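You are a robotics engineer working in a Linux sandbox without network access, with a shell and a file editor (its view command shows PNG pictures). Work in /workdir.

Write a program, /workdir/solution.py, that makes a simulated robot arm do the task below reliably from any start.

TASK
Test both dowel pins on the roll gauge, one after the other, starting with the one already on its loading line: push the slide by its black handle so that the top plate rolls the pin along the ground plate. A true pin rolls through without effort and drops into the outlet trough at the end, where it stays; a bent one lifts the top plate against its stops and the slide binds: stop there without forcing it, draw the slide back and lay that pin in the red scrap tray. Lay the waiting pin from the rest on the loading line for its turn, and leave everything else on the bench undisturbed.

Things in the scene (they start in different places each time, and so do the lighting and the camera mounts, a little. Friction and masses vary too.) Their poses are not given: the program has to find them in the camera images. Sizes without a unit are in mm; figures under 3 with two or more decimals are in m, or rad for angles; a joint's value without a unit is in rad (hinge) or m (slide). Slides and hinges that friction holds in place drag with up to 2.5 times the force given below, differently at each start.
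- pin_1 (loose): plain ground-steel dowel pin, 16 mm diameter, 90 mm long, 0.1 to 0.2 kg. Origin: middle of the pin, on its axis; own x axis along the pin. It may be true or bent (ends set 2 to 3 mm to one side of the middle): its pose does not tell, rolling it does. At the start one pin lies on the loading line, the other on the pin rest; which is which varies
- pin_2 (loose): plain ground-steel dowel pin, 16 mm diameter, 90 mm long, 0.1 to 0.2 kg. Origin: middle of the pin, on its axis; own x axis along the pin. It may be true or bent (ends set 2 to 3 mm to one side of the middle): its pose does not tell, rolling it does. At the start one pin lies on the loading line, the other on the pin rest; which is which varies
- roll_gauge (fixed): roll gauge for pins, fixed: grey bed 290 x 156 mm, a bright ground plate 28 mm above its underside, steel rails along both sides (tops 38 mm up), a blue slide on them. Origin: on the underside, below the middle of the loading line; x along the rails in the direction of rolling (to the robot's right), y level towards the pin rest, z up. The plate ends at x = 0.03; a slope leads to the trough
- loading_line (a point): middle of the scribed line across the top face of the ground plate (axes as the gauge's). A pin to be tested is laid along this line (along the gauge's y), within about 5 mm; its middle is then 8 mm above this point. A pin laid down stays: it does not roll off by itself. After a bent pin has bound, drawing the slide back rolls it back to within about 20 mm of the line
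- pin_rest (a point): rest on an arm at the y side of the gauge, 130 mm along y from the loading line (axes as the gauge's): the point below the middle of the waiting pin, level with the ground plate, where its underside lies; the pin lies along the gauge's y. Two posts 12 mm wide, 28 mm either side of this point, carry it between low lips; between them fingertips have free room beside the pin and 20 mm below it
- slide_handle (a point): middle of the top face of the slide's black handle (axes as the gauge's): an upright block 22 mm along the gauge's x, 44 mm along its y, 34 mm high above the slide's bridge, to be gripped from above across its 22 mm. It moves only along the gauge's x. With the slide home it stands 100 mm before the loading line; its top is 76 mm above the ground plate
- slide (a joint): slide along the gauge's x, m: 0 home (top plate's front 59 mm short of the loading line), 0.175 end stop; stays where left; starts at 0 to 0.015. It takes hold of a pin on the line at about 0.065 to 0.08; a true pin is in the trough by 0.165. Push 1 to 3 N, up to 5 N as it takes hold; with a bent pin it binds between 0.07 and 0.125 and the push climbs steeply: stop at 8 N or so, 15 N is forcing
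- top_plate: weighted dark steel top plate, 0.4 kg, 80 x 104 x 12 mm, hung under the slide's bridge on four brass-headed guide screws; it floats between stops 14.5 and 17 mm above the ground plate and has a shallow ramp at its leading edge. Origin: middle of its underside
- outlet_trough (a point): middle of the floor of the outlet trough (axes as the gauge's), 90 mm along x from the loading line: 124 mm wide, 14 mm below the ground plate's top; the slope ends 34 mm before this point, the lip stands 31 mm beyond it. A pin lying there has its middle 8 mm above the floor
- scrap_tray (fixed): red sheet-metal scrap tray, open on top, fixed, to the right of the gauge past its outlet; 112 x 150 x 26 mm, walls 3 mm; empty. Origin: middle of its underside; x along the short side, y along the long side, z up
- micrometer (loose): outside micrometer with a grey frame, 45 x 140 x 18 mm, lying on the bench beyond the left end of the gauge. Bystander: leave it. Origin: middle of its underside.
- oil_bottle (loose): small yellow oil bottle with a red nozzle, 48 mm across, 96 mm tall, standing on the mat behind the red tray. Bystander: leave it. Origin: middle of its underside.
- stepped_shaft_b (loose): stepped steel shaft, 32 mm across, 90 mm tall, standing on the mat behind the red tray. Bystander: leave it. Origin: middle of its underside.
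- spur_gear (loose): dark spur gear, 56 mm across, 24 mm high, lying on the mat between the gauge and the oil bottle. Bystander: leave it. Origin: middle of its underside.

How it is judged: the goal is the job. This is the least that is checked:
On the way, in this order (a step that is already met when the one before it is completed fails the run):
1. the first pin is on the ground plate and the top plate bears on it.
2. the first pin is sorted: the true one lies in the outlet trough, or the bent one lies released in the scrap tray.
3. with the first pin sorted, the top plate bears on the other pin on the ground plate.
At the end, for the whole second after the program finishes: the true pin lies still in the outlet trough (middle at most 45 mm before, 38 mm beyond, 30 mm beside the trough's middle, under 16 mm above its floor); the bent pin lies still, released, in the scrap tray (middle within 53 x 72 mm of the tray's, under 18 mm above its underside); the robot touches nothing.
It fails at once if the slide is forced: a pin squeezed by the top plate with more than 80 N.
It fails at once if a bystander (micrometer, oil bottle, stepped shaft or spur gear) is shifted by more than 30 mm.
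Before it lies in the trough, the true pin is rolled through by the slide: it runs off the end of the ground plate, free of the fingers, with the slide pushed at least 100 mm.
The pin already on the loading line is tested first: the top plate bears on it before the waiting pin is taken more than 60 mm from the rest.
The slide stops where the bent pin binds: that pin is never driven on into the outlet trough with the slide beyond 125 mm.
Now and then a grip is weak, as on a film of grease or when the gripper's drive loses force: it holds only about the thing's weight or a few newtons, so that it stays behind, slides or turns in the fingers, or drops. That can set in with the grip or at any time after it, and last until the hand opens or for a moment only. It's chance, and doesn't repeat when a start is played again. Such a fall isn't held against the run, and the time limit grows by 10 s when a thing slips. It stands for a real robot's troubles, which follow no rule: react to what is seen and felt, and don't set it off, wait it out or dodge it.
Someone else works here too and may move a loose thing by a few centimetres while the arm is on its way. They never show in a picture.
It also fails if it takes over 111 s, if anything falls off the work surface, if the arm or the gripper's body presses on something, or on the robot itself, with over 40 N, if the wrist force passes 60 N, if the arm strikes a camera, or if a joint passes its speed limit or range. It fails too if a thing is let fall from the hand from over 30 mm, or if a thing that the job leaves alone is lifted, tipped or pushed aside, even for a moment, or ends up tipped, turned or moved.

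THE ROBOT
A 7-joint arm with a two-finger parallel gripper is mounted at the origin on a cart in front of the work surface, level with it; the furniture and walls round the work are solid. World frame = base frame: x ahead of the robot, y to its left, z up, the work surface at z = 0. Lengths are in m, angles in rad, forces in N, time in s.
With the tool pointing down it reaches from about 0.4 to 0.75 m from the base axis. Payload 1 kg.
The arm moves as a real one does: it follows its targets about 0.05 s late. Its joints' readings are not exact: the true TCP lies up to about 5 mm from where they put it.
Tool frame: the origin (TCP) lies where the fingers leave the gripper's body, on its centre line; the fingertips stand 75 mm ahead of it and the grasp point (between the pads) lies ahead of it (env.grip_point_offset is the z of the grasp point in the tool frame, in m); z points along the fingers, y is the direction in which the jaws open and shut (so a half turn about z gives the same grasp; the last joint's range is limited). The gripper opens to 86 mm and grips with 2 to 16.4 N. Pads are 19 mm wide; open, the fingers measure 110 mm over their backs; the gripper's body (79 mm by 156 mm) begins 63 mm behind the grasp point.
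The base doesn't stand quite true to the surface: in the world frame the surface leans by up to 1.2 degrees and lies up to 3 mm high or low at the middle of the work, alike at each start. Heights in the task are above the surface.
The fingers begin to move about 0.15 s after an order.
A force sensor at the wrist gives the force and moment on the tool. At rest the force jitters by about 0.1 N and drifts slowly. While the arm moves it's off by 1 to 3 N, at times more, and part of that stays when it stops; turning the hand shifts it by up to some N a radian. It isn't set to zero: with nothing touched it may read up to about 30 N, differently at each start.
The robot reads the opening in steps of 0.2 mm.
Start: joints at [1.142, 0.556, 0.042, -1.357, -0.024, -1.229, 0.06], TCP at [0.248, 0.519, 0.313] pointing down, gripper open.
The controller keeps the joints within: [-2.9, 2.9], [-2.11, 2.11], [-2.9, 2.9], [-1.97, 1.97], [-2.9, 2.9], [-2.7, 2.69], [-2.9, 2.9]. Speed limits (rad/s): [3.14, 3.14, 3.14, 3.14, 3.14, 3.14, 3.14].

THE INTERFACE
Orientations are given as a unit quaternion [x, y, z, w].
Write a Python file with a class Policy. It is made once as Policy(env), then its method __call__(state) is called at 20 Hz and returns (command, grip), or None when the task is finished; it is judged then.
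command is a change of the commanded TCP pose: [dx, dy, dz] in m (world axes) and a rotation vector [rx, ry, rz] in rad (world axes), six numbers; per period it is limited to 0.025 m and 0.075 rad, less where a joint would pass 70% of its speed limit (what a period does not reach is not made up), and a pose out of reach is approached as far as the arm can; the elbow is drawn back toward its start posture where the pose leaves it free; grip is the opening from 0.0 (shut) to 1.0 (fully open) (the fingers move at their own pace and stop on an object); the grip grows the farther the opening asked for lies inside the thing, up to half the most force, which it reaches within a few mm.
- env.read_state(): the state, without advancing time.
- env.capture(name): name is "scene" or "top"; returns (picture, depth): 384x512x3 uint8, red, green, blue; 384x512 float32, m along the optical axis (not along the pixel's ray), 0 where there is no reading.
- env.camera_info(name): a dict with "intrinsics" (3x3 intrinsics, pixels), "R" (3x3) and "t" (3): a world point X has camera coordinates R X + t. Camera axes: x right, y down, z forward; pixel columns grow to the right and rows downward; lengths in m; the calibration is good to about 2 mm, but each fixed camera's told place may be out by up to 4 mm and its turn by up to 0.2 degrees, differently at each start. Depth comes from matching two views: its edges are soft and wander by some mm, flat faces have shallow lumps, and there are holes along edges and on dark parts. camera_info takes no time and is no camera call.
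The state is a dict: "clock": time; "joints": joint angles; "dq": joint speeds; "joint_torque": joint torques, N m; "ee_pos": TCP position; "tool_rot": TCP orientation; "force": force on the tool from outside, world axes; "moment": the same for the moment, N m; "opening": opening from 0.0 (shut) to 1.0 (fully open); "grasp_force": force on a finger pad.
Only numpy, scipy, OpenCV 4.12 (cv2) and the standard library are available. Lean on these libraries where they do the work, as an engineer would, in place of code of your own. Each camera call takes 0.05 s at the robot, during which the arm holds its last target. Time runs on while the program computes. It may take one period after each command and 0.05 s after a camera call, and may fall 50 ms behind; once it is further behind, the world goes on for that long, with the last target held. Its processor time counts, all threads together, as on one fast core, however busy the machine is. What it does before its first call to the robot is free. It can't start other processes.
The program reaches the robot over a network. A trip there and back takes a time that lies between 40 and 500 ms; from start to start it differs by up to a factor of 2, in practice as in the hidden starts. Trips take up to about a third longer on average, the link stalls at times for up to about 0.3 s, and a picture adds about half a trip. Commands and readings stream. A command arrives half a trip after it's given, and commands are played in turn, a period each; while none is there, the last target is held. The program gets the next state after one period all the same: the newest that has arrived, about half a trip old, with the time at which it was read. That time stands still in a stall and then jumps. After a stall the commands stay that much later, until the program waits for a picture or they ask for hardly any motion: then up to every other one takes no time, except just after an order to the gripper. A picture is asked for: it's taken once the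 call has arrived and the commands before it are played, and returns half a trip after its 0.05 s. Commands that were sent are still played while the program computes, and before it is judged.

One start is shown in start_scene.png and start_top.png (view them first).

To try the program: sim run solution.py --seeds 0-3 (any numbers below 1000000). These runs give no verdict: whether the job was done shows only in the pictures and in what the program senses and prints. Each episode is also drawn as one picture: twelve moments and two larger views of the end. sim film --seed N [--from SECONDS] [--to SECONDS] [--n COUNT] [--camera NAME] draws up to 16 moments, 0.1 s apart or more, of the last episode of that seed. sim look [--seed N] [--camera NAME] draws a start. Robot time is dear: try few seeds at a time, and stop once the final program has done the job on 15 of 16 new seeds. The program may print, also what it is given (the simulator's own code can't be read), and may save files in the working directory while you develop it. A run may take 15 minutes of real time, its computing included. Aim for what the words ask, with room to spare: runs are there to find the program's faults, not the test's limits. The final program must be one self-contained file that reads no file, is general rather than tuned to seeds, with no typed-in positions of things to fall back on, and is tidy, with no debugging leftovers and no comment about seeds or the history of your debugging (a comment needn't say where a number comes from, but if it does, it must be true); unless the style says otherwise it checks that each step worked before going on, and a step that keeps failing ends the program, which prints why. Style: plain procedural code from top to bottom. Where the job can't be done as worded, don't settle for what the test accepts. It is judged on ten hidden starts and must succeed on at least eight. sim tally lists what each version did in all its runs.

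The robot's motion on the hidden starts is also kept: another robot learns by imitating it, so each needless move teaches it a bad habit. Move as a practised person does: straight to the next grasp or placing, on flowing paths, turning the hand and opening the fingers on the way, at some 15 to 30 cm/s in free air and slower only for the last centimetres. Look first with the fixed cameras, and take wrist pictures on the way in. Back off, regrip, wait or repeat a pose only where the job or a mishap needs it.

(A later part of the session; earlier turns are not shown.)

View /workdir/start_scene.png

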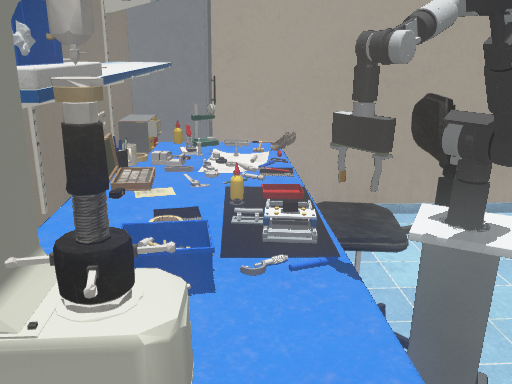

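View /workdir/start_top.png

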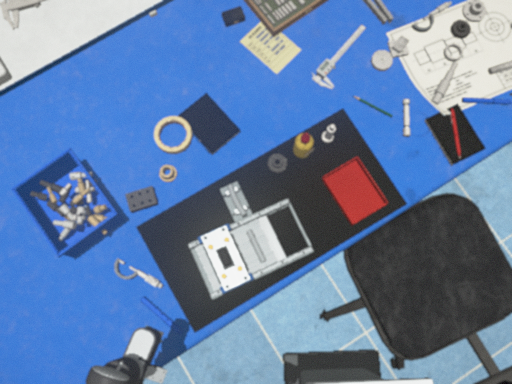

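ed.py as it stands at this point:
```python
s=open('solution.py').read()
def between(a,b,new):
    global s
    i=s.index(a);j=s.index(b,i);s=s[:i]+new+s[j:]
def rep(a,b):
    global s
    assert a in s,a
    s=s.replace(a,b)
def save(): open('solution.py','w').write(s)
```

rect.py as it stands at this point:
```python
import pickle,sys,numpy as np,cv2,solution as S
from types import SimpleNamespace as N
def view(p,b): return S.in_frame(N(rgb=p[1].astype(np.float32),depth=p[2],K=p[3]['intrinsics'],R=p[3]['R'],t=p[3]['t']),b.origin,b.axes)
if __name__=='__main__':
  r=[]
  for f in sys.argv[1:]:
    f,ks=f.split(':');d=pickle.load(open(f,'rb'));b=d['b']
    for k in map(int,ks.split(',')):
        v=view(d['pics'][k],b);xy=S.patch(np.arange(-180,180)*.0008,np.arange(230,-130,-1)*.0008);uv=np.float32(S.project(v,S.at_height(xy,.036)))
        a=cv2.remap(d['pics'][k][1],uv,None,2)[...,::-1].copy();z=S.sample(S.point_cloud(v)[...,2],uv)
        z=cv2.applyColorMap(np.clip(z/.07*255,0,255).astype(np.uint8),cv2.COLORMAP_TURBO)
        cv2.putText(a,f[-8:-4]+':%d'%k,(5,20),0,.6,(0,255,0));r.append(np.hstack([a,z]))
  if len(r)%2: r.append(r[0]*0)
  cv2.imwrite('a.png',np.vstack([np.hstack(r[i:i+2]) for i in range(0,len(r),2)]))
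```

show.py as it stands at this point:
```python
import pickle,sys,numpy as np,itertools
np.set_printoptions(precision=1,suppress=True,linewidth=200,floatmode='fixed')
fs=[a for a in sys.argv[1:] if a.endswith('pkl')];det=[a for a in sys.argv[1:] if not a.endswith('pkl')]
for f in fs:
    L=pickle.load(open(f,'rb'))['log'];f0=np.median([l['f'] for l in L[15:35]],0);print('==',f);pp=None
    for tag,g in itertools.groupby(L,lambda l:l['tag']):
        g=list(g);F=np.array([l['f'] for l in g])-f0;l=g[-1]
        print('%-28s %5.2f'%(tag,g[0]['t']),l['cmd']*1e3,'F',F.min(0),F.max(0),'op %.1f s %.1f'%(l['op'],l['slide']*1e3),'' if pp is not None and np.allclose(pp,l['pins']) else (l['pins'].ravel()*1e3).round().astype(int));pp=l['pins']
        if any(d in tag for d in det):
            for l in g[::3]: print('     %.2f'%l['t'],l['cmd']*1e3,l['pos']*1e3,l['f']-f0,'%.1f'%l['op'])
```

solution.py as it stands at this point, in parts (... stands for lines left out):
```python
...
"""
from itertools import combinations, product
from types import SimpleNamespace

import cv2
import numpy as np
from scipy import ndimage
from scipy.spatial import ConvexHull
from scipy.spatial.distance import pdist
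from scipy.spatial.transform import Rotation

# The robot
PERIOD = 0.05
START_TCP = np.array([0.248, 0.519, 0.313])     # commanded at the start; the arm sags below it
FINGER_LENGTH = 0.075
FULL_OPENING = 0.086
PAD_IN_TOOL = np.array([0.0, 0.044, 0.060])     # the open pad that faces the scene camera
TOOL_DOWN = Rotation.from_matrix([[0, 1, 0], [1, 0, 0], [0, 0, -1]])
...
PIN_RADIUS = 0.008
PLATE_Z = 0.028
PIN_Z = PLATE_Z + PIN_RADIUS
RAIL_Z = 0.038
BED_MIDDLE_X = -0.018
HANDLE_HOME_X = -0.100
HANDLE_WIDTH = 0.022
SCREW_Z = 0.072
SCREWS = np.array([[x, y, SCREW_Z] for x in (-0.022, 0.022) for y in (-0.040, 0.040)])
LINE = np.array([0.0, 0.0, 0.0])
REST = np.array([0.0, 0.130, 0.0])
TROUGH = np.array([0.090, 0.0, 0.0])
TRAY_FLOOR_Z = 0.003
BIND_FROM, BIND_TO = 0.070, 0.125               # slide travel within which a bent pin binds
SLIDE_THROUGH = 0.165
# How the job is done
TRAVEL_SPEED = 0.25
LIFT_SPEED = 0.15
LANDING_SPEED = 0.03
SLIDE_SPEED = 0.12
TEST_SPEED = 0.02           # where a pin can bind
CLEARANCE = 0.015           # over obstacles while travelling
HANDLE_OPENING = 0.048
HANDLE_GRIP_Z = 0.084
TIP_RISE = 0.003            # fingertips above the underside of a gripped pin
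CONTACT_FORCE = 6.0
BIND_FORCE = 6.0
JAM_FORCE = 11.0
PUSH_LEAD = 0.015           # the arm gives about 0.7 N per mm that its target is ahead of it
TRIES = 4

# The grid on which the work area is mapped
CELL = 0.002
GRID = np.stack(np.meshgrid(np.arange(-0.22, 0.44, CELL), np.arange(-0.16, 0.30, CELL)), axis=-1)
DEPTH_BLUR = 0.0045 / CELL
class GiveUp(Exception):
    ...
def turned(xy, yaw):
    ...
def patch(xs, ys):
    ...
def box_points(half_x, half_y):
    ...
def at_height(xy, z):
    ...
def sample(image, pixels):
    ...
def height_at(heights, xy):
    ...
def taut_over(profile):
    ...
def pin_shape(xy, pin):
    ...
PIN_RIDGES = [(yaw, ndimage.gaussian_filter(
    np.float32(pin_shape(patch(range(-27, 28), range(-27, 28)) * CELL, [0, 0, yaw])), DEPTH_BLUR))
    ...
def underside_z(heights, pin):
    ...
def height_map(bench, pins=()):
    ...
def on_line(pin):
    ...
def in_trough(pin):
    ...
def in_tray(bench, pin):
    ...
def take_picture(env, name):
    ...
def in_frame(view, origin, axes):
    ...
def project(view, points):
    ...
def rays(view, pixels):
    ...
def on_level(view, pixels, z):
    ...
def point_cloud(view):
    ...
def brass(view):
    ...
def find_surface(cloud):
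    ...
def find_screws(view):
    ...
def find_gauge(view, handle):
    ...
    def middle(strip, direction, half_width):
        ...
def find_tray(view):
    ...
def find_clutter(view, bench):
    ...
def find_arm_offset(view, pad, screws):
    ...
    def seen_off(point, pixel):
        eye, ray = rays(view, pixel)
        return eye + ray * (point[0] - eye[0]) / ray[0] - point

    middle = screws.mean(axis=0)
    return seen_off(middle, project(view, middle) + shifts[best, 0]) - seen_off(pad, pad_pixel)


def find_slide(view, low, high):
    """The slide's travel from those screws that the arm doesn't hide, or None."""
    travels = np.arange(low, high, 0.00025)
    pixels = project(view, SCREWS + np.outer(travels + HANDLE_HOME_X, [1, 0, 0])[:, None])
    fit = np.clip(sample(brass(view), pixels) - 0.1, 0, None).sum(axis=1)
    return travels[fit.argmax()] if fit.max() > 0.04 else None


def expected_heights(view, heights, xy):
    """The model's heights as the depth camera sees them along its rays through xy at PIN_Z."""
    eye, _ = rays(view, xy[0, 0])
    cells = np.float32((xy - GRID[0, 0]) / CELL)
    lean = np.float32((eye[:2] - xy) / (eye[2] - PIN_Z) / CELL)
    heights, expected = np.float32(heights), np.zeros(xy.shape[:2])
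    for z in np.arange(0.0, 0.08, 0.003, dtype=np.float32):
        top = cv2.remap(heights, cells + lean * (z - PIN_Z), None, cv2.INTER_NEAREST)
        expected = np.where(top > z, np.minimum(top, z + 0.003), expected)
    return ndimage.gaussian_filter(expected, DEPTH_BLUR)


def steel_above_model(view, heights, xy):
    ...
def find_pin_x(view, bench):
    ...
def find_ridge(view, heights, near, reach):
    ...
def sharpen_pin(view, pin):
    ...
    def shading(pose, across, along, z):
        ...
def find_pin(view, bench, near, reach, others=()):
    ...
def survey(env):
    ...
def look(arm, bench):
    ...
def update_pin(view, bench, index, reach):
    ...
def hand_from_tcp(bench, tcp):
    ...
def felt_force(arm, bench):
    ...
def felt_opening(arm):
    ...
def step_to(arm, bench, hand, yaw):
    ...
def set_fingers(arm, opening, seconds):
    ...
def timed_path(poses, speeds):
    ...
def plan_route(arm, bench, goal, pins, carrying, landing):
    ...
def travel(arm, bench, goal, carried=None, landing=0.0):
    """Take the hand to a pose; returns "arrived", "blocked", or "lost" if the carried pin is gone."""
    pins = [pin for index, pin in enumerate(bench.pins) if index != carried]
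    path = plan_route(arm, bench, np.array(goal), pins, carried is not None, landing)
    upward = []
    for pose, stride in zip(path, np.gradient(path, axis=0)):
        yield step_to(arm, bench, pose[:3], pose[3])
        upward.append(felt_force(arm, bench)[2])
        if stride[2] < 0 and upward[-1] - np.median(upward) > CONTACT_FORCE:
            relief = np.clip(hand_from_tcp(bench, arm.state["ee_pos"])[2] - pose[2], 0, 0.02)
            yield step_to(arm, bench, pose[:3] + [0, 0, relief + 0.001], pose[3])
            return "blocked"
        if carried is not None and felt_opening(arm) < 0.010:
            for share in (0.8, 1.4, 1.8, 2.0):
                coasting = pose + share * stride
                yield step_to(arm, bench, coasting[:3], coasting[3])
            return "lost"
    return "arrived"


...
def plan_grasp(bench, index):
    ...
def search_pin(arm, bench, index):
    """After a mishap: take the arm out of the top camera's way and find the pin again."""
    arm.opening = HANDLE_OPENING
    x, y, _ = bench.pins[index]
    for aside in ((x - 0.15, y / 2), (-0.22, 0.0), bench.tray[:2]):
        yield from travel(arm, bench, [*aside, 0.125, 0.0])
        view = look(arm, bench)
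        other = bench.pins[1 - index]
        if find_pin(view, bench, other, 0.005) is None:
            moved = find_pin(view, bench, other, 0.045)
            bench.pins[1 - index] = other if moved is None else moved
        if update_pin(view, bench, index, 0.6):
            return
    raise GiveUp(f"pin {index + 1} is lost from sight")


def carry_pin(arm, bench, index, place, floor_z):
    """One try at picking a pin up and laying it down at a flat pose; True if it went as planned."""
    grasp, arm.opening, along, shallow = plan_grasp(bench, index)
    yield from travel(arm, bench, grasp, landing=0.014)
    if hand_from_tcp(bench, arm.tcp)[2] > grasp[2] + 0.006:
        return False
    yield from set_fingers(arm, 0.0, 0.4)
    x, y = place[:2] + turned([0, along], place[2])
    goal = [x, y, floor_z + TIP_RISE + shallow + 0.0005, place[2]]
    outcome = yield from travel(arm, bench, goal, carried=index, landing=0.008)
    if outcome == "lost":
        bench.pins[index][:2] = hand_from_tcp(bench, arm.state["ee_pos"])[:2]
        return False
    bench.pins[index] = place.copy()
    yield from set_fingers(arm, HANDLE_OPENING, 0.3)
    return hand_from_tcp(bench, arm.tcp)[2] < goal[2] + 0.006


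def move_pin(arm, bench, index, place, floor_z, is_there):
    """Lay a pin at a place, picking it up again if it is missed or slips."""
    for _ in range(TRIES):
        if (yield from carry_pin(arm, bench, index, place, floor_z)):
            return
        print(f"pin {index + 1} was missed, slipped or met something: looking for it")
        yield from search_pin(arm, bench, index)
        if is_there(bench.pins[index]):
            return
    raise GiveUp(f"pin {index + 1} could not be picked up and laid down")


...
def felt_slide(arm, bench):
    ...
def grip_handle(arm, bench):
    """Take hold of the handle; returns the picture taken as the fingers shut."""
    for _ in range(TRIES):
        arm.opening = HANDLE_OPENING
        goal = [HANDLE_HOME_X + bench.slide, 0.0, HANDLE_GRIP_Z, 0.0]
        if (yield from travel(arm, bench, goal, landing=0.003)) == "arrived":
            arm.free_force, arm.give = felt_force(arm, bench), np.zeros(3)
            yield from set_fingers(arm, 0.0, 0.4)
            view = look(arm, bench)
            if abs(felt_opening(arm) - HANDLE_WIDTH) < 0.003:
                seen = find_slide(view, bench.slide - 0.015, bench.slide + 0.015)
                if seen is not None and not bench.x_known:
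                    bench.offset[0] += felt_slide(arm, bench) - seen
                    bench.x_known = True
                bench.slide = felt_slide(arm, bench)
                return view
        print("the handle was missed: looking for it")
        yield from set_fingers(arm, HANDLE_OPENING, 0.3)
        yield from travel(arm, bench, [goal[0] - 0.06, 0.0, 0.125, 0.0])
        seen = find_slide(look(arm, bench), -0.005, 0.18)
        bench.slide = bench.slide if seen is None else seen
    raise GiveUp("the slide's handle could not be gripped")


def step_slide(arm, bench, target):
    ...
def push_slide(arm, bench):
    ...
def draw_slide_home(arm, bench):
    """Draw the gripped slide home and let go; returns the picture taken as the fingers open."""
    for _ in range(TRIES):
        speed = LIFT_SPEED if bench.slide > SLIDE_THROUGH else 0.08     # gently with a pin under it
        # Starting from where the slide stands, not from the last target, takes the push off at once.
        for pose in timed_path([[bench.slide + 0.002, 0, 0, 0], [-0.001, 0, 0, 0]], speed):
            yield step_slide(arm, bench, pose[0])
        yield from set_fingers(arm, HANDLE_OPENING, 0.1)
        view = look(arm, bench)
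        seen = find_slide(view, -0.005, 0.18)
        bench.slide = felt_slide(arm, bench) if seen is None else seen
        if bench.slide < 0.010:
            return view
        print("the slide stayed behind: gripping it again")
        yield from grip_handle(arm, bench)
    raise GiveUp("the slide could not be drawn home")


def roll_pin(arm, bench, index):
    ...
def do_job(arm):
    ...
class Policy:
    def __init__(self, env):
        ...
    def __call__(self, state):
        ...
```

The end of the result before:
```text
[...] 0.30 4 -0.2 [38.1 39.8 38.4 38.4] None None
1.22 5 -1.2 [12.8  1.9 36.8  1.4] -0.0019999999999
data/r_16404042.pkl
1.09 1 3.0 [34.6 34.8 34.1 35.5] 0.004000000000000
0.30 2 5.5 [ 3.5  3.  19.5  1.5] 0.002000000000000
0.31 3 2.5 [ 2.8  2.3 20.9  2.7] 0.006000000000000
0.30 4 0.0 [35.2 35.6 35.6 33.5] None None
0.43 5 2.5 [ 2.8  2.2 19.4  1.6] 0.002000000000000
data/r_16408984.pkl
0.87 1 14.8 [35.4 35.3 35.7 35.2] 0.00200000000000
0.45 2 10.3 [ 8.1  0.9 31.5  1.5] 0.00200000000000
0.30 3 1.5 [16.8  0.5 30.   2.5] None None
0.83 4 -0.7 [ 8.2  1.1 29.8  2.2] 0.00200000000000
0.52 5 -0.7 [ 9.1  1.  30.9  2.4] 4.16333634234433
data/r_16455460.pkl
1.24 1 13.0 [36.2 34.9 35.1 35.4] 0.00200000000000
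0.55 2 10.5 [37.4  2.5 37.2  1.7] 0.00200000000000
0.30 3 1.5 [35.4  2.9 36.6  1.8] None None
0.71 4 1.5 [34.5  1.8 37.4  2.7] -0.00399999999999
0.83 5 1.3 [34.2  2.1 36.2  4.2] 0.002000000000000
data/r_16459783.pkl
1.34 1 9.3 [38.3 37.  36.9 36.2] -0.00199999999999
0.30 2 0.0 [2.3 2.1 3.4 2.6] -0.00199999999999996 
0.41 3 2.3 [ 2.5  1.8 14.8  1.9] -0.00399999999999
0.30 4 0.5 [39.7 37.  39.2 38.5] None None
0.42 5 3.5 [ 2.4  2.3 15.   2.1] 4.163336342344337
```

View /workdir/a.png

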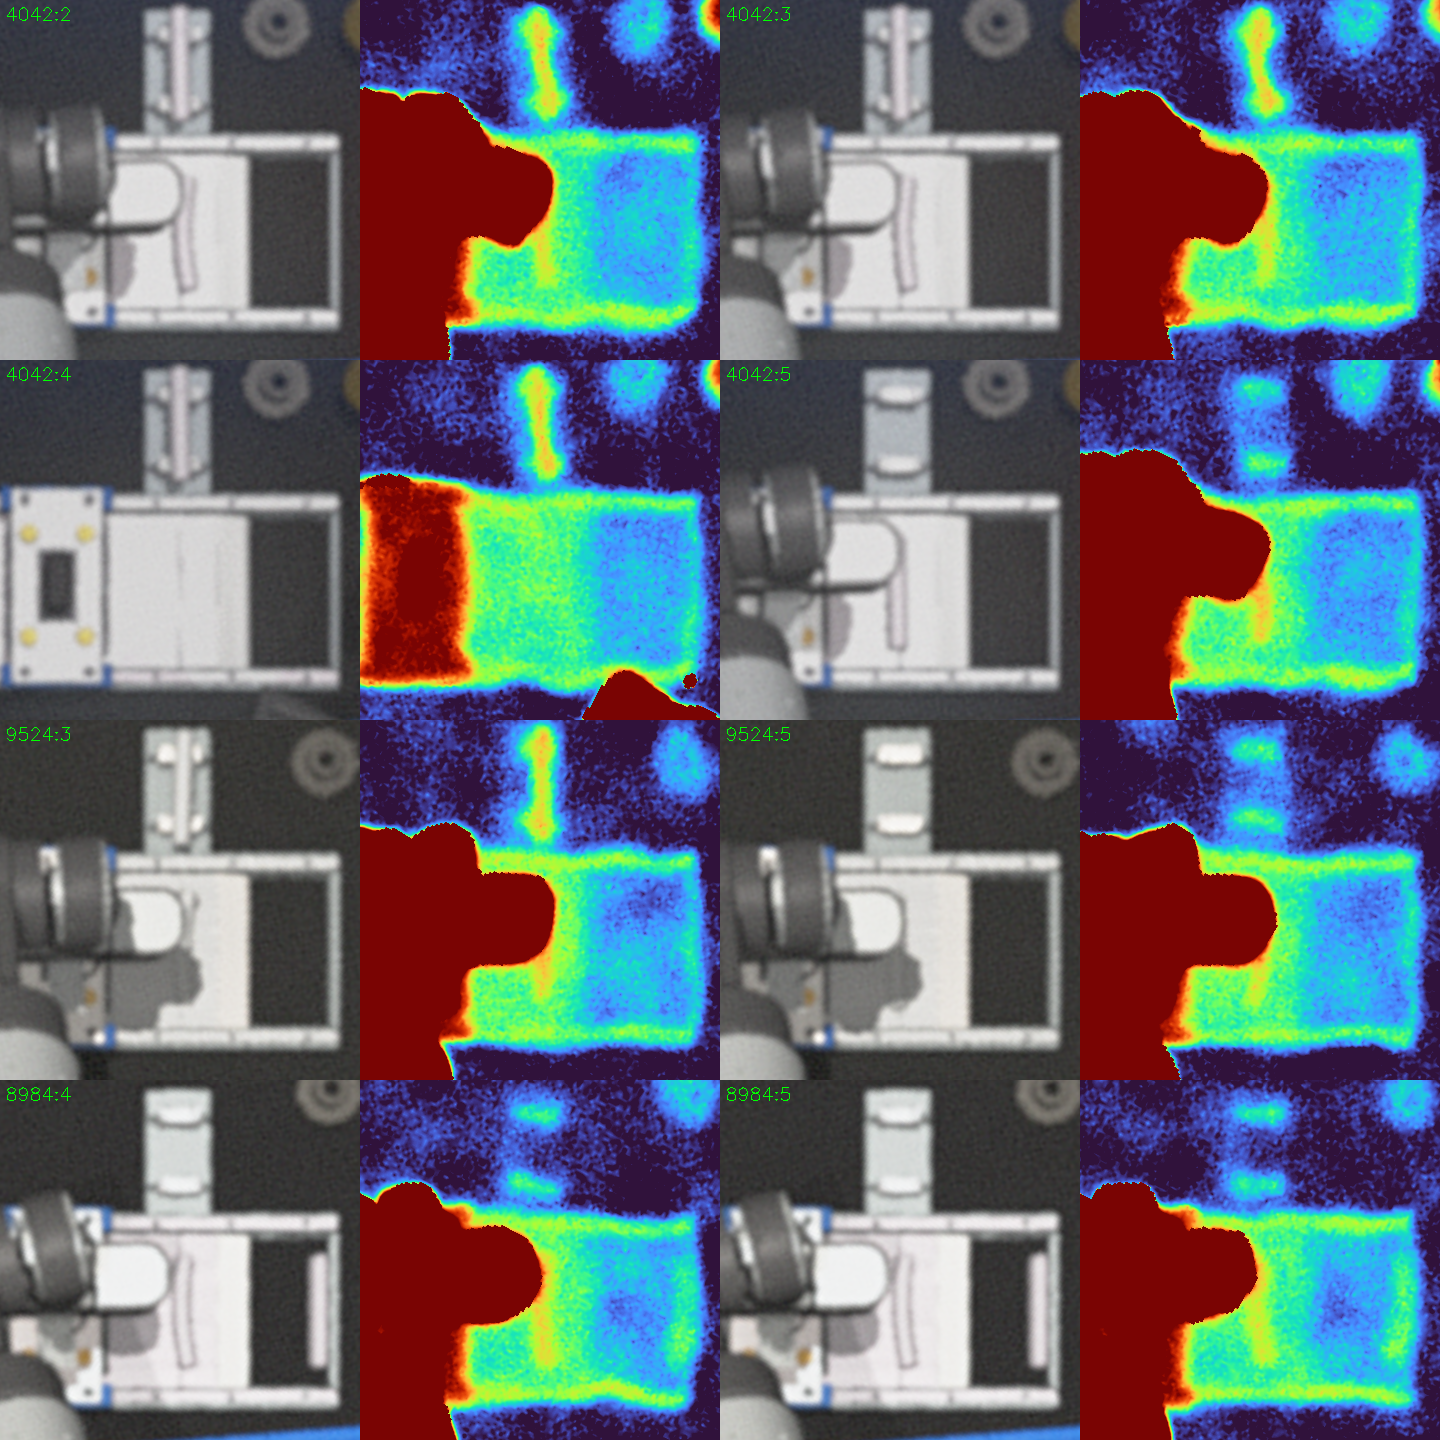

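```bash
cd /workdir; python3 - <<'E'
from ed import *
between("def find_slide(","def expected_heights(",'''def find_slide(view):
    """The slide's travel from the front ends of its blue runners, or None if both are hidden."""
    travels = np.arange(-0.012, 0.19, 0.00025)
    pixels = project(view, RUNNER_FRONTS + np.outer(travels + HANDLE_HOME_X, [1, 0, 0])[:, None])
    blue = sample(view.rgb[..., 2] - view.rgb[..., 0], pixels).mean(axis=1)
    peaks, _ = find_peaks(ndimage.gaussian_filter1d(blue, 6), prominence=15)
    return travels[peaks[-1]] if len(peaks) else None


''')
rep("from scipy.spatial import ConvexHull","from scipy.signal import find_peaks\nfrom scipy.spatial import ConvexHull")
rep("LINE = np","RUNNER_FRONTS = np.array([[0.040, y, 0.062] for y in (-0.072, -0.068, 0.068, 0.072)])\nLINE = np")
rep("find_slide(view, bench.slide - 0.015, bench.slide + 0.015)","find_slide(view)")
rep("if seen is not None and not bench.x_known:","if not bench.x_known and seen is not None and abs(seen - bench.slide) < 0.015:")
rep("find_slide(look(arm, bench), -0.005, 0.18)","find_slide(look(arm, bench))")
rep("find_slide(view, -0.005, 0.18)","find_slide(view)")
rep("PUSH_LEAD = 0.015","PUSH_LEAD = 0.013")
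save()
E
cat > off4.py <<'E'
from rect import *
import itertools
np.set_printoptions(precision=1,suppress=True,linewidth=200)
exec(open('solution.py').read().replace("peaks, _ = find","peaks, pr = find").replace("return travels[peaks[-1]] if len(peaks) else None","return '%.1f(%d)'%(travels[peaks[-1]]*1e3,pr['prominences'][-1]) if len(peaks) else None"),S.__dict__)
ims=[]
for f in sys.argv[1:]:
    d=pickle.load(open(f,'rb'));b=d['b'];L=d['log'];print(f,'%.1f'%(L[0]['slide']*1e3),*[S.find_slide(view(p,b)) for p in d['pics'][1:7]],end=' | ')
    for tag,g in itertools.groupby(L,lambda l:l['tag']):
        g=list(g)
        if tag=='grip_handle/set_fingers': f0=g[0]['f']
        if 'push' in tag:
            s=np.array([l['slide'] for l in g]);p=np.array([(f0-l['f'])[0] for l in g]);w=(s>.062)&(s<.137)
            if w.any(): print('drag %.1f max %.1f @%d'%(np.median(p[(s>.025)&(s<.06)]),p[w].max(),s[-1]*1e3),end='; ')
    print()
    ims.append(cv2.absdiff(d['pics'][1][1],d['pics'][-1][1])[60:330,90:440]*np.uint8(1))
while len(ims)%4: ims.append(ims[0]*0)
cv2.imwrite('b.png',np.vstack([np.hstack(ims[i:i+4]) for i in range(0,len(ims),4)]).astype(float)*2)
E
python3 off4.py data/r_*.pkl old/r_*.pkl
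```

View /workdir/b.png

```text
data/r_16399524.pkl 9.0 9.5(83) 8.3(50) 2.3(76) 2.3(81) 1.5(73) | drag 0.2 max 5.7 @91; drag 0.7 max 2.5 @158; 
data/r_16403801.pkl 7.2 6.8(100) 4.8(100) -0.5(98) -0.5(96) -0.5(97) | drag 1.8 max 6.0 @80; drag 0.7 max 2.2 @164; 
data/r_16404042.pkl 3.2 3.0(62) 2.3(66) -0.2(66) 0.0(60) -0.2(66) | drag 1.3 max 5.6 @91; drag 1.6 max 3.4 @164; 
data/r_16408984.pkl 14.5 14.3(104) 9.8(90) 0.0(91) 0.3(92) 0.0(91) | drag 1.4 max 2.2 @163; drag 1.2 max 5.6 @89; 
data/r_16455460.pkl 12.3 12.0(92) 9.8(91) 0.0(91) 0.5(90) 0.0(91) | drag 1.3 max 2.3 @161; drag -0.4 max 5.2 @87; 
data/r_16459783.pkl 9.5 9.3(70) 7.3(18) 1.5(42) 0.3(62) 1.3(25) | drag 2.0 max 6.1 @85; drag 2.2 max 3.5 @163; 
old/r_15377602.pkl 10.2 9.8(104) 10.0(102) 0.0(106) 0.0(101) 0.3(106) | drag 1.6 max 7.0 @88; drag 1.8 max 2.6 @162; 
old/r_15387502.pkl 5.7 5.8(82) -0.5(85) -0.5(85) -0.5(85) -0.5(85) | drag 0.7 max 3.2 @163; drag 1.7 max 7.0 @87; 
old/r_15411543.pkl 11.0 11.0(74) 9.3(62) 0.8(57) 0.8(60) 0.8(59) 0.8(61) | drag 0.5 max 6.8 @87; drag 1.3 max 2.8 @163; 
old/r_15430592.pkl 9.0 9.5(83) 8.5(52) 1.3(77) 1.3(74) 1.0(85) 1.3(82) | drag 0.8 max 6.0 @87; drag 0.6 max 2.5 @158; 
[ WARN:0@1.353] global loadsave.cpp:1063 imwrite_ Unsupported depth image for selected encoder is fallbacked to CV_8U.
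```

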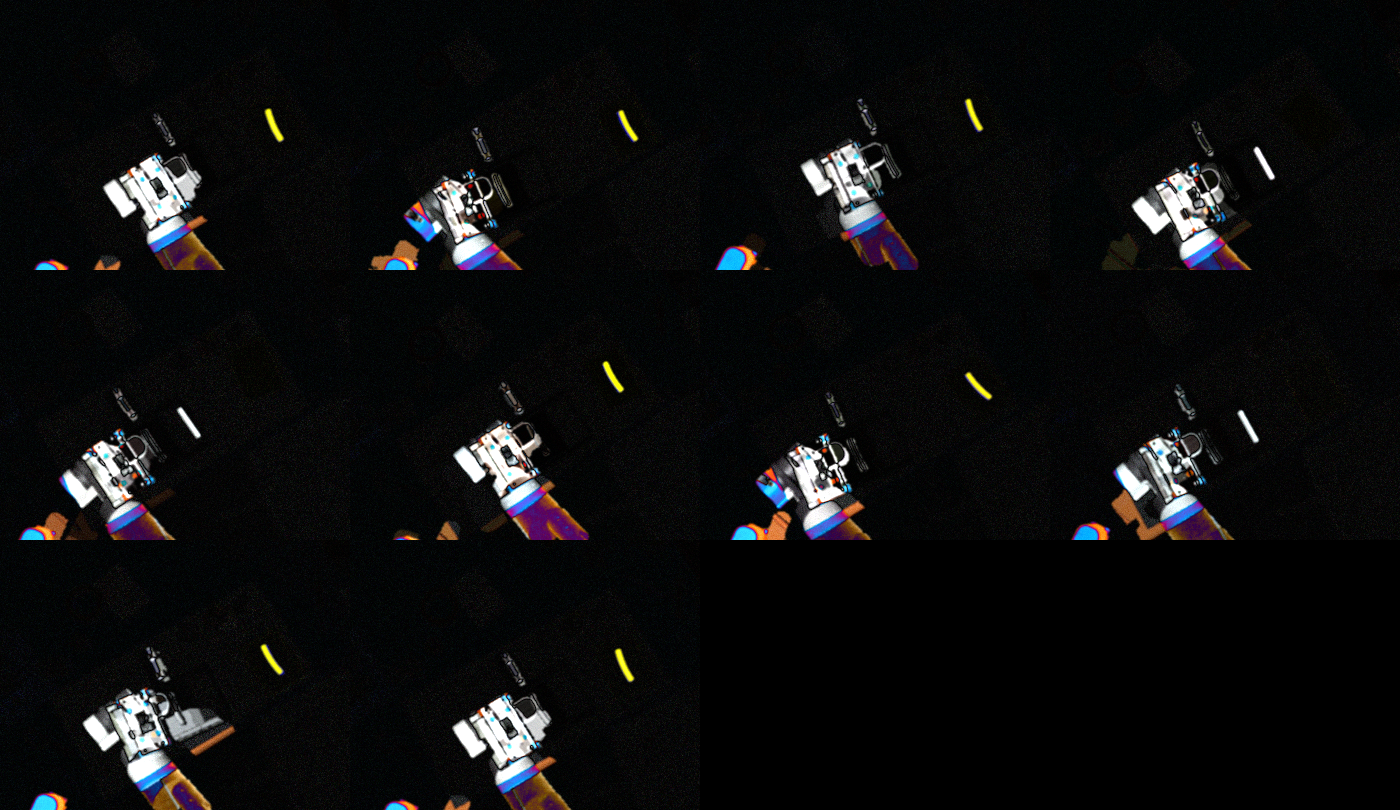

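```bash
cd /workdir; python3 - <<'E'
from ed import *
between("    blue = sample(view.rgb","def expected_heights(",'''    blue = sample(np.log((view.rgb[..., 2] + 15) / (view.rgb[..., 0] + 15)), pixels)
    blue = ndimage.gaussian_filter1d(blue, 6, axis=0).max(axis=1)
    peaks, _ = find_peaks(blue, prominence=max(0.2, 0.4 * np.ptp(blue)))
    return travels[peaks[-1]] if len(peaks) else None


''')
rep("for y in (-0.072, -0.068, 0.068, 0.072)","for y in (-0.070, 0.070)")
between("def carry_pin(","def move_pin(",'''def release_pin(arm, bench):
    """Open the fingers; False if the readings, which come late, show they had lost the pin."""
    for period in range(40):
        yield from set_fingers(arm, OPENING, PERIOD)
        if felt_opening(arm) < EMPTY_OPENING:
            return False
        if period >= 5 and np.linalg.norm(arm.state["ee_pos"] - arm.tcp) < 0.006:
            break
    return True


def carry_pin(arm, bench, index, place, floor_z):
    """One try at picking a pin up and laying it down at a flat pose; True if it went as planned."""
    grasp, arm.opening, along, shallow = plan_grasp(bench, index)
    yield from travel(arm, bench, grasp, landing=0.014)
    if hand_from_tcp(bench, arm.tcp)[2] > grasp[2] + 0.006:
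        return False
    yield from set_fingers(arm, 0.0, 0.4)
    x, y = place[:2] + turned([0, along], place[2])
    goal = [x, y, floor_z + TIP_RISE + shallow + 0.0005, place[2]]
    outcome = yield from travel(arm, bench, goal, carried=index, landing=0.008)
    if outcome == "lost":
        bench.pins[index][:2] = hand_from_tcp(bench, arm.state["ee_pos"])[:2]
        return False
    bench.pins[index] = place.copy()
    held = yield from release_pin(arm, bench)
    return held and hand_from_tcp(bench, arm.tcp)[2] < goal[2] + 0.006


''')
rep("HANDLE_OPENING","OPENING")
rep("OPENING = 0.048\n","OPENING = 0.048\nEMPTY_OPENING = 0.010\n")
rep("felt_opening(arm) < 0.010","felt_opening(arm) < EMPTY_OPENING")
save()
E
cat > mk.sh <<'E'
# mk.sh name condition : opens the fingers a little for 0.4 s the first time the condition holds
cat solution.py wrap.txt > $1.py
cat >> $1.py <<F
    left=None
    def fault(s,tag,r,b):
        x,y,z=hand_from_tcp(b,s.arm.tcp)*1e3; carry=tag=='carry_pin/travel' and s.arm.opening==0
        if s.left is None and ($2): s.left=${3:-9}; print('FAULT',round(x),round(y),round(z))
        if s.left and s.arm.opening==0: s.left-=1; return r[0],${4:-0.25}
        if s.left: s.left=0
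        return r
F
E
mv data/r_* old
bash mk.sh f1 "carry and y>120" ; sim run f1.py --seeds 9
bash mk.sh f2 "carry and 100<y<126 and x<20" ; sim run f2.py --seeds 10
bash mk.sh f3 "carry and 10<x<60 and y<50" ; sim run f3.py --seeds 4-5
bash mk.sh f4 "carry and 95<x<150 and y<60" ; sim run f4.py --seeds 7
bash mk.sh f5 "'push' in tag and x>-25" 100 0.5; sim run f5.py --seeds 11
python3 show.py data/r_*.pkl | grep -v set_fing | cut -c1-170
```

```text
seed 9: stopped at 18.79 s: the force at the wrist passed 60 N (18.79 s, 0.84 s of it while the program computed)
  peaks (forces smoothed over 0.04 s; joint_speed as a share of its limit): {'wrist_N': 62.51, 'joint_speed': 0.78}
  printed:
    pin 1 is bent: the slide bound
    pin 1 was missed, slipped or met something: looking for it
    pin 1 was missed, slipped or met something: looking for it
    pin 1 was missed, slipped or met something: looking for it
seed 9 drawn, picture: /workdir/pics/film_19_9.png
1 run
seed 10: ran (34.04 s, 0.85 s of it while the program computed)
  peaks (forces smoothed over 0.04 s; joint_speed as a share of its limit): {'wrist_N': 20.75, 'joint_speed': 0.33}
  printed:
    pin 1 is true: it rolled through
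    FAULT 0 120 54
    pin 2 was missed, slipped or met something: looking for it
    pin 2 is bent: the slide bound
    data/r_16680076.pkl [ 4.2  0.7 -0.2]
seed 10 drawn, picture: /workdir/pics/film_20_10.png
1 run
seed 4: stopped at 35.90 s: the force at the wrist passed 60 N (35.9 s, 1.06 s of it while the program computed)
  peaks (forces smoothed over 0.04 s; joint_speed as a share of its limit): {'wrist_N': 60.12, 'joint_speed': 0.71}
  printed:
    pin 1 is true: it rolled through
    pin 2 is bent: the slide bound
    FAULT 11 2 50
    pin 2 was missed, slipped or met something: looking for it
    pin 2 was missed, slipped or met something: looking for it
seed 5: ran (30.67 s, 1.93 s of it while the program computed)
  peaks (forces smoothed over 0.04 s; joint_speed as a share of its limit): {'wrist_N': 19.76, 'joint_speed': 0.24}
  printed:
    pin 1 is bent: the slide bound
    FAULT 18 4 55
    pin 1 was missed, slipped or met something: looking for it
    pin 1 was missed, slipped or met something: looking for it
    pin 1 was missed, slipped or met something: looking for it
    pin 1 was missed, slipped or met something: looking for it
    stopped: pin 1 could not be picked up and laid down
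    data/r_16743078.pkl [3.3 1.  7.2]
seed 4 drawn, picture: /workdir/pics/film_22_4.png
seed 5 drawn, picture: /workdir/pics/film_22_5.png
2 run
seed 7: stopped at 29.70 s: the force at the wrist passed 60 N (29.7 s, 0.72 s of it while the program computed)
  peaks (forces smoothed over 0.04 s; joint_speed as a share of its limit): {'wrist_N': 60.79, 'joint_speed': 0.74}
  printed:
    pin 1 is true: it rolled through
    pin 2 is bent: the slide bound
    FAULT 103 6 56
    pin 2 was missed, slipped or met something: looking for it
    pin 2 was missed, slipped or met something: looking for it
seed 7 drawn, picture: /workdir/pics/film_23_7.png
1 run
seed 11: ran (31.15 s, 0.42 s of it while the program computed)
  peaks (forces smoothed over 0.04 s; joint_speed as a share of its limit): {'wrist_N': 12.73, 'joint_speed': 0.34}
  printed:
    FAULT -25 0 82
    the grip on the handle gave way: gripping it again
    pin 1 is true: it rolled through
    pin 2 is bent: the slide bound
    data/r_16895129.pkl [3.6 7.1 2.4]
seed 11 drawn, picture: /workdir/pics/film_24_11.png
1 run
== data/r_16680076.pkl
grip_handle/travel            0.00 [-88.0   0.0  84.0] F [-1.7 -1.5 -0.7] [3.0 0.7 0.9] op 47.9 s 12.0 [ -2   4   0   0 132  17]
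roll_pin/push_slide           3.38 [71.2 -0.8 83.3] F [ -2.4  -6.4 -13.0] [1.2 2.1 2.6] op 22.3 s 156.9 
do_job/draw_slide_home        8.94 [-101.0   -1.3   84.5] F [-0.4 -9.8 -4.3] [ 3.6 -5.0  7.7] op 22.3 s 165.6 
carry_pin/travel             10.46 [  0.0 132.5  31.0] F [-1.2 -7.1 -1.1] [2.7 1.1 2.2] op 46.0 s 0.8 [110   1   0   0 133  17]
carry_pin/travel             13.53 [ 0.0  0.0 31.5] F [-1.1 -1.2 -3.8] [0.8 2.1 0.5] op 19.4 s 0.8 
search_pin/travel            14.98 [-150.0   -0.0  125.0] F [-0.3 -0.6 -1.5] [1.6 1.2 1.5] op 47.9 s 0.8 
carry_pin/travel             16.21 [  1.9 100.8  32.9] F [-1.8 -3.9 -1.1] [1.2 3.6 1.1] op 46.0 s 0.8 [110   1   0   2 101 -35]
carry_pin/travel             19.22 [ 0.0  0.0 31.5] F [-0.6 -2.6 -3.4] [1.1 3.2 3.3] op 14.4 s 0.8 
grip_handle/travel           21.03 [-99.3   0.0  84.0] F [-1.1 -1.4 -2.2] [1.2 1.3 1.7] op 47.9 s 0.8 
roll_pin/push_slide          22.87 [-9.3  0.3 84.7] F [-5.1 -0.3 -0.5] [1.2 2.3 6.1] op 22.3 s 80.3 
do_job/draw_slide_home       25.27 [-101.0   -0.1   85.3] F [-10.3  -1.5   2.8] [ 2.2  1.7 10.6] op 22.3 s 80.8 
carry_pin/travel             26.73 [-8.0  0.0 31.0] F [-5.5 -0.9 -1.1] [ 3.3  1.1 10.2] op 46.0 s 1.0 [110   1   0  -8   0   0]
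carry_pin/travel             29.34 [293.3  28.2   6.5] F [-1.5 -1.9 -3.4] [3.3 1.4 0.6] op 15.9 s 1.0 
do_job                       31.72 [293.3  28.2  56.5] F [-0.3 -0.8 -2.0] [ 1.3  0.5 -0.0] op 47.9 s 1.0 
== data/r_16743078.pkl
grip_handle/travel            0.00 [-92.8  -0.0  84.0] F [-1.7 -1.4 -1.2] [1.9 1.1 1.3] op 47.9 s 7.2 [ -4   3  17  -1 134 -17]
roll_pin/push_slide           3.12 [-9.7 -0.3 82.5] F [ -5.4  -2.8 -13.8] [ 1.6  4.6 -0.3] op 22.3 s 81.6 
do_job/draw_slide_home        5.39 [-101.0   -0.7   83.6] F [ -8.0  -5.4 -13.4] [ 2.5 -0.2 -0.6] op 22.3 s 82.0 
carry_pin/travel              6.90 [-4.0  3.0 31.0] F [-2.6 -4.4 -2.1] [3.2 1.4 2.1] op 46.0 s -0.5 [ -4   3  17  -1 134 -17]
carry_pin/travel              9.44 [278.8  16.8  48.3] F [-1.9 -0.8 -3.1] [0.6 1.5 0.4] op 0.4 s -0.5 
search_pin/travel            10.97 [-220.0    0.0  125.0] F [-0.9 -0.6 -1.3] [2.1 1.6 1.1] op 47.9 s -0.5 [225  11  17  -1 134 -17]
carry_pin/travel             14.43 [107.9  10.6  17.0] F [-2.0 -0.5 -2.2] [1.5 1.3 0.8] op 46.0 s -0.5 [108  11   0  -1 134 -17]
carry_pin/travel             17.85 [192.8  14.0  53.8] F [ -1.9   0.1 -11.3] [11.2  5.9  0.3] op 0.4 s -0.5 
search_pin/travel            18.68 [ -3.8   5.0 125.0] F [-1.1 -0.2 -1.4] [1.8 1.4 0.5] op 47.9 s -0.5 [146  10   0  -1 134 -17]
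carry_pin/travel             19.85 [111.8   4.0  17.0] F [-1.1 -0.1 -0.9] [1.7 2.0 1.2] op 46.0 s -0.5 [112   4  52   3 158 -17]
carry_pin/travel             22.48 [196.6   9.6  53.2] F [ -3.4  -1.0 -11.3] [9.8 7.3 1.3] op 0.4 s -0.5 
search_pin/travel            23.31 [-12.7   2.0 125.0] F [-1.9 -0.8 -2.2] [2.1 1.5 0.3] op 47.9 s -0.5 [137   4  52   3 158 -17]
carry_pin/travel             24.54 [105.9  -1.5  17.0] F [-1.3 -0.6 -1.0] [1.3 1.4 0.6] op 46.0 s -0.5 [102  -2   0   3 158 -17]
carry_pin/travel             27.10 [153.2   2.5  56.5] F [ -0.4  -2.2 -11.1] [16.4  2.2  1.7] op 10.9 s -0.5 
search_pin/travel            27.80 [225.5  10.8 125.0] F [-3.8 -2.3 -2.7] [4.7 2.2 1.4] op 30.7 s -0.5 
do_job                       28.50 [225.5  10.8 125.0] F [-0.4  0.7 -0.1] [-0.4  0.7 -0.1] op 42.3 s -0.5 [113  -1   0   3 158 -17]
== data/r_16895129.pkl
grip_handle/travel            0.00 [-91.8  -0.0  84.0] F [-2.4 -1.2 -1.2] [1.2 0.9 1.5] op 47.9 s 8.2 [  9   3   0   0 131  17]
roll_pin/push_slide           3.14 [-12.6  -0.6  83.2] F [ -3.4  -5.5 -13.4] [-0.0  3.1 -0.2] op 23.7 s 77.0 
grip_handle/travel            5.60 [-25.6   0.0  84.0] F [-2.8 -1.9 -1.2] [0.5 1.6 1.1] op 47.9 s 74.4 
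roll_pin/push_slide           7.05 [71.2 -0.3 85.1] F [-2.3 -2.5  0.1] [-0.6  0.0 10.5] op 22.3 s 162.7 
do_job/draw_slide_home       11.18 [-101.0    0.5   83.2] F [-1.4 -1.6 -9.6] [2.6 5.1 7.0] op 22.3 s 167.1 
carry_pin/travel             12.72 [  1.6 131.0  31.0] F [-2.5 -4.4 -4.0] [0.8 5.0 1.8] op 46.0 s 0.5 [113   2   9   2 131  17]
carry_pin/travel             15.56 [ 0.0 -0.0 31.5] F [-1.4 -1.5 -3.4] [0.1 2.0 0.6] op 15.9 s 0.5 
grip_handle/travel           17.29 [-99.5   0.0  84.0] F [-2.3 -1.3 -1.8] [0.7 0.6 0.7] op 47.9 s 0.5 
roll_pin/push_slide          19.14 [ 1.4 -0.2 85.4] F [-6.5 -2.3 -0.1] [ 0.8  0.6 12.1] op 22.5 s 87.9 
do_job/draw_slide_home       22.29 [-101.0    0.7   83.4] F [-7.8 -1.3 -7.3] [1.8 6.2 9.2] op 22.3 s 88.5 
carry_pin/travel             23.82 [ 2.0 -0.0 31.0] F [-2.4 -1.7 -4.5] [0.5 4.0 1.5] op 46.0 s 0.5 [113   2   9   2   0   0]
carry_pin/travel             26.36 [366.1  43.1   6.5] F [-3.8 -2.3 -3.3] [0.7 1.1 0.0] op 15.9 s 0.5 
do_job                       28.94 [366.1  43.1  56.5] F [-1.0 -0.9 -1.8] [ 0.0  0.5 -0.1] op 47.9 s 0.5
```

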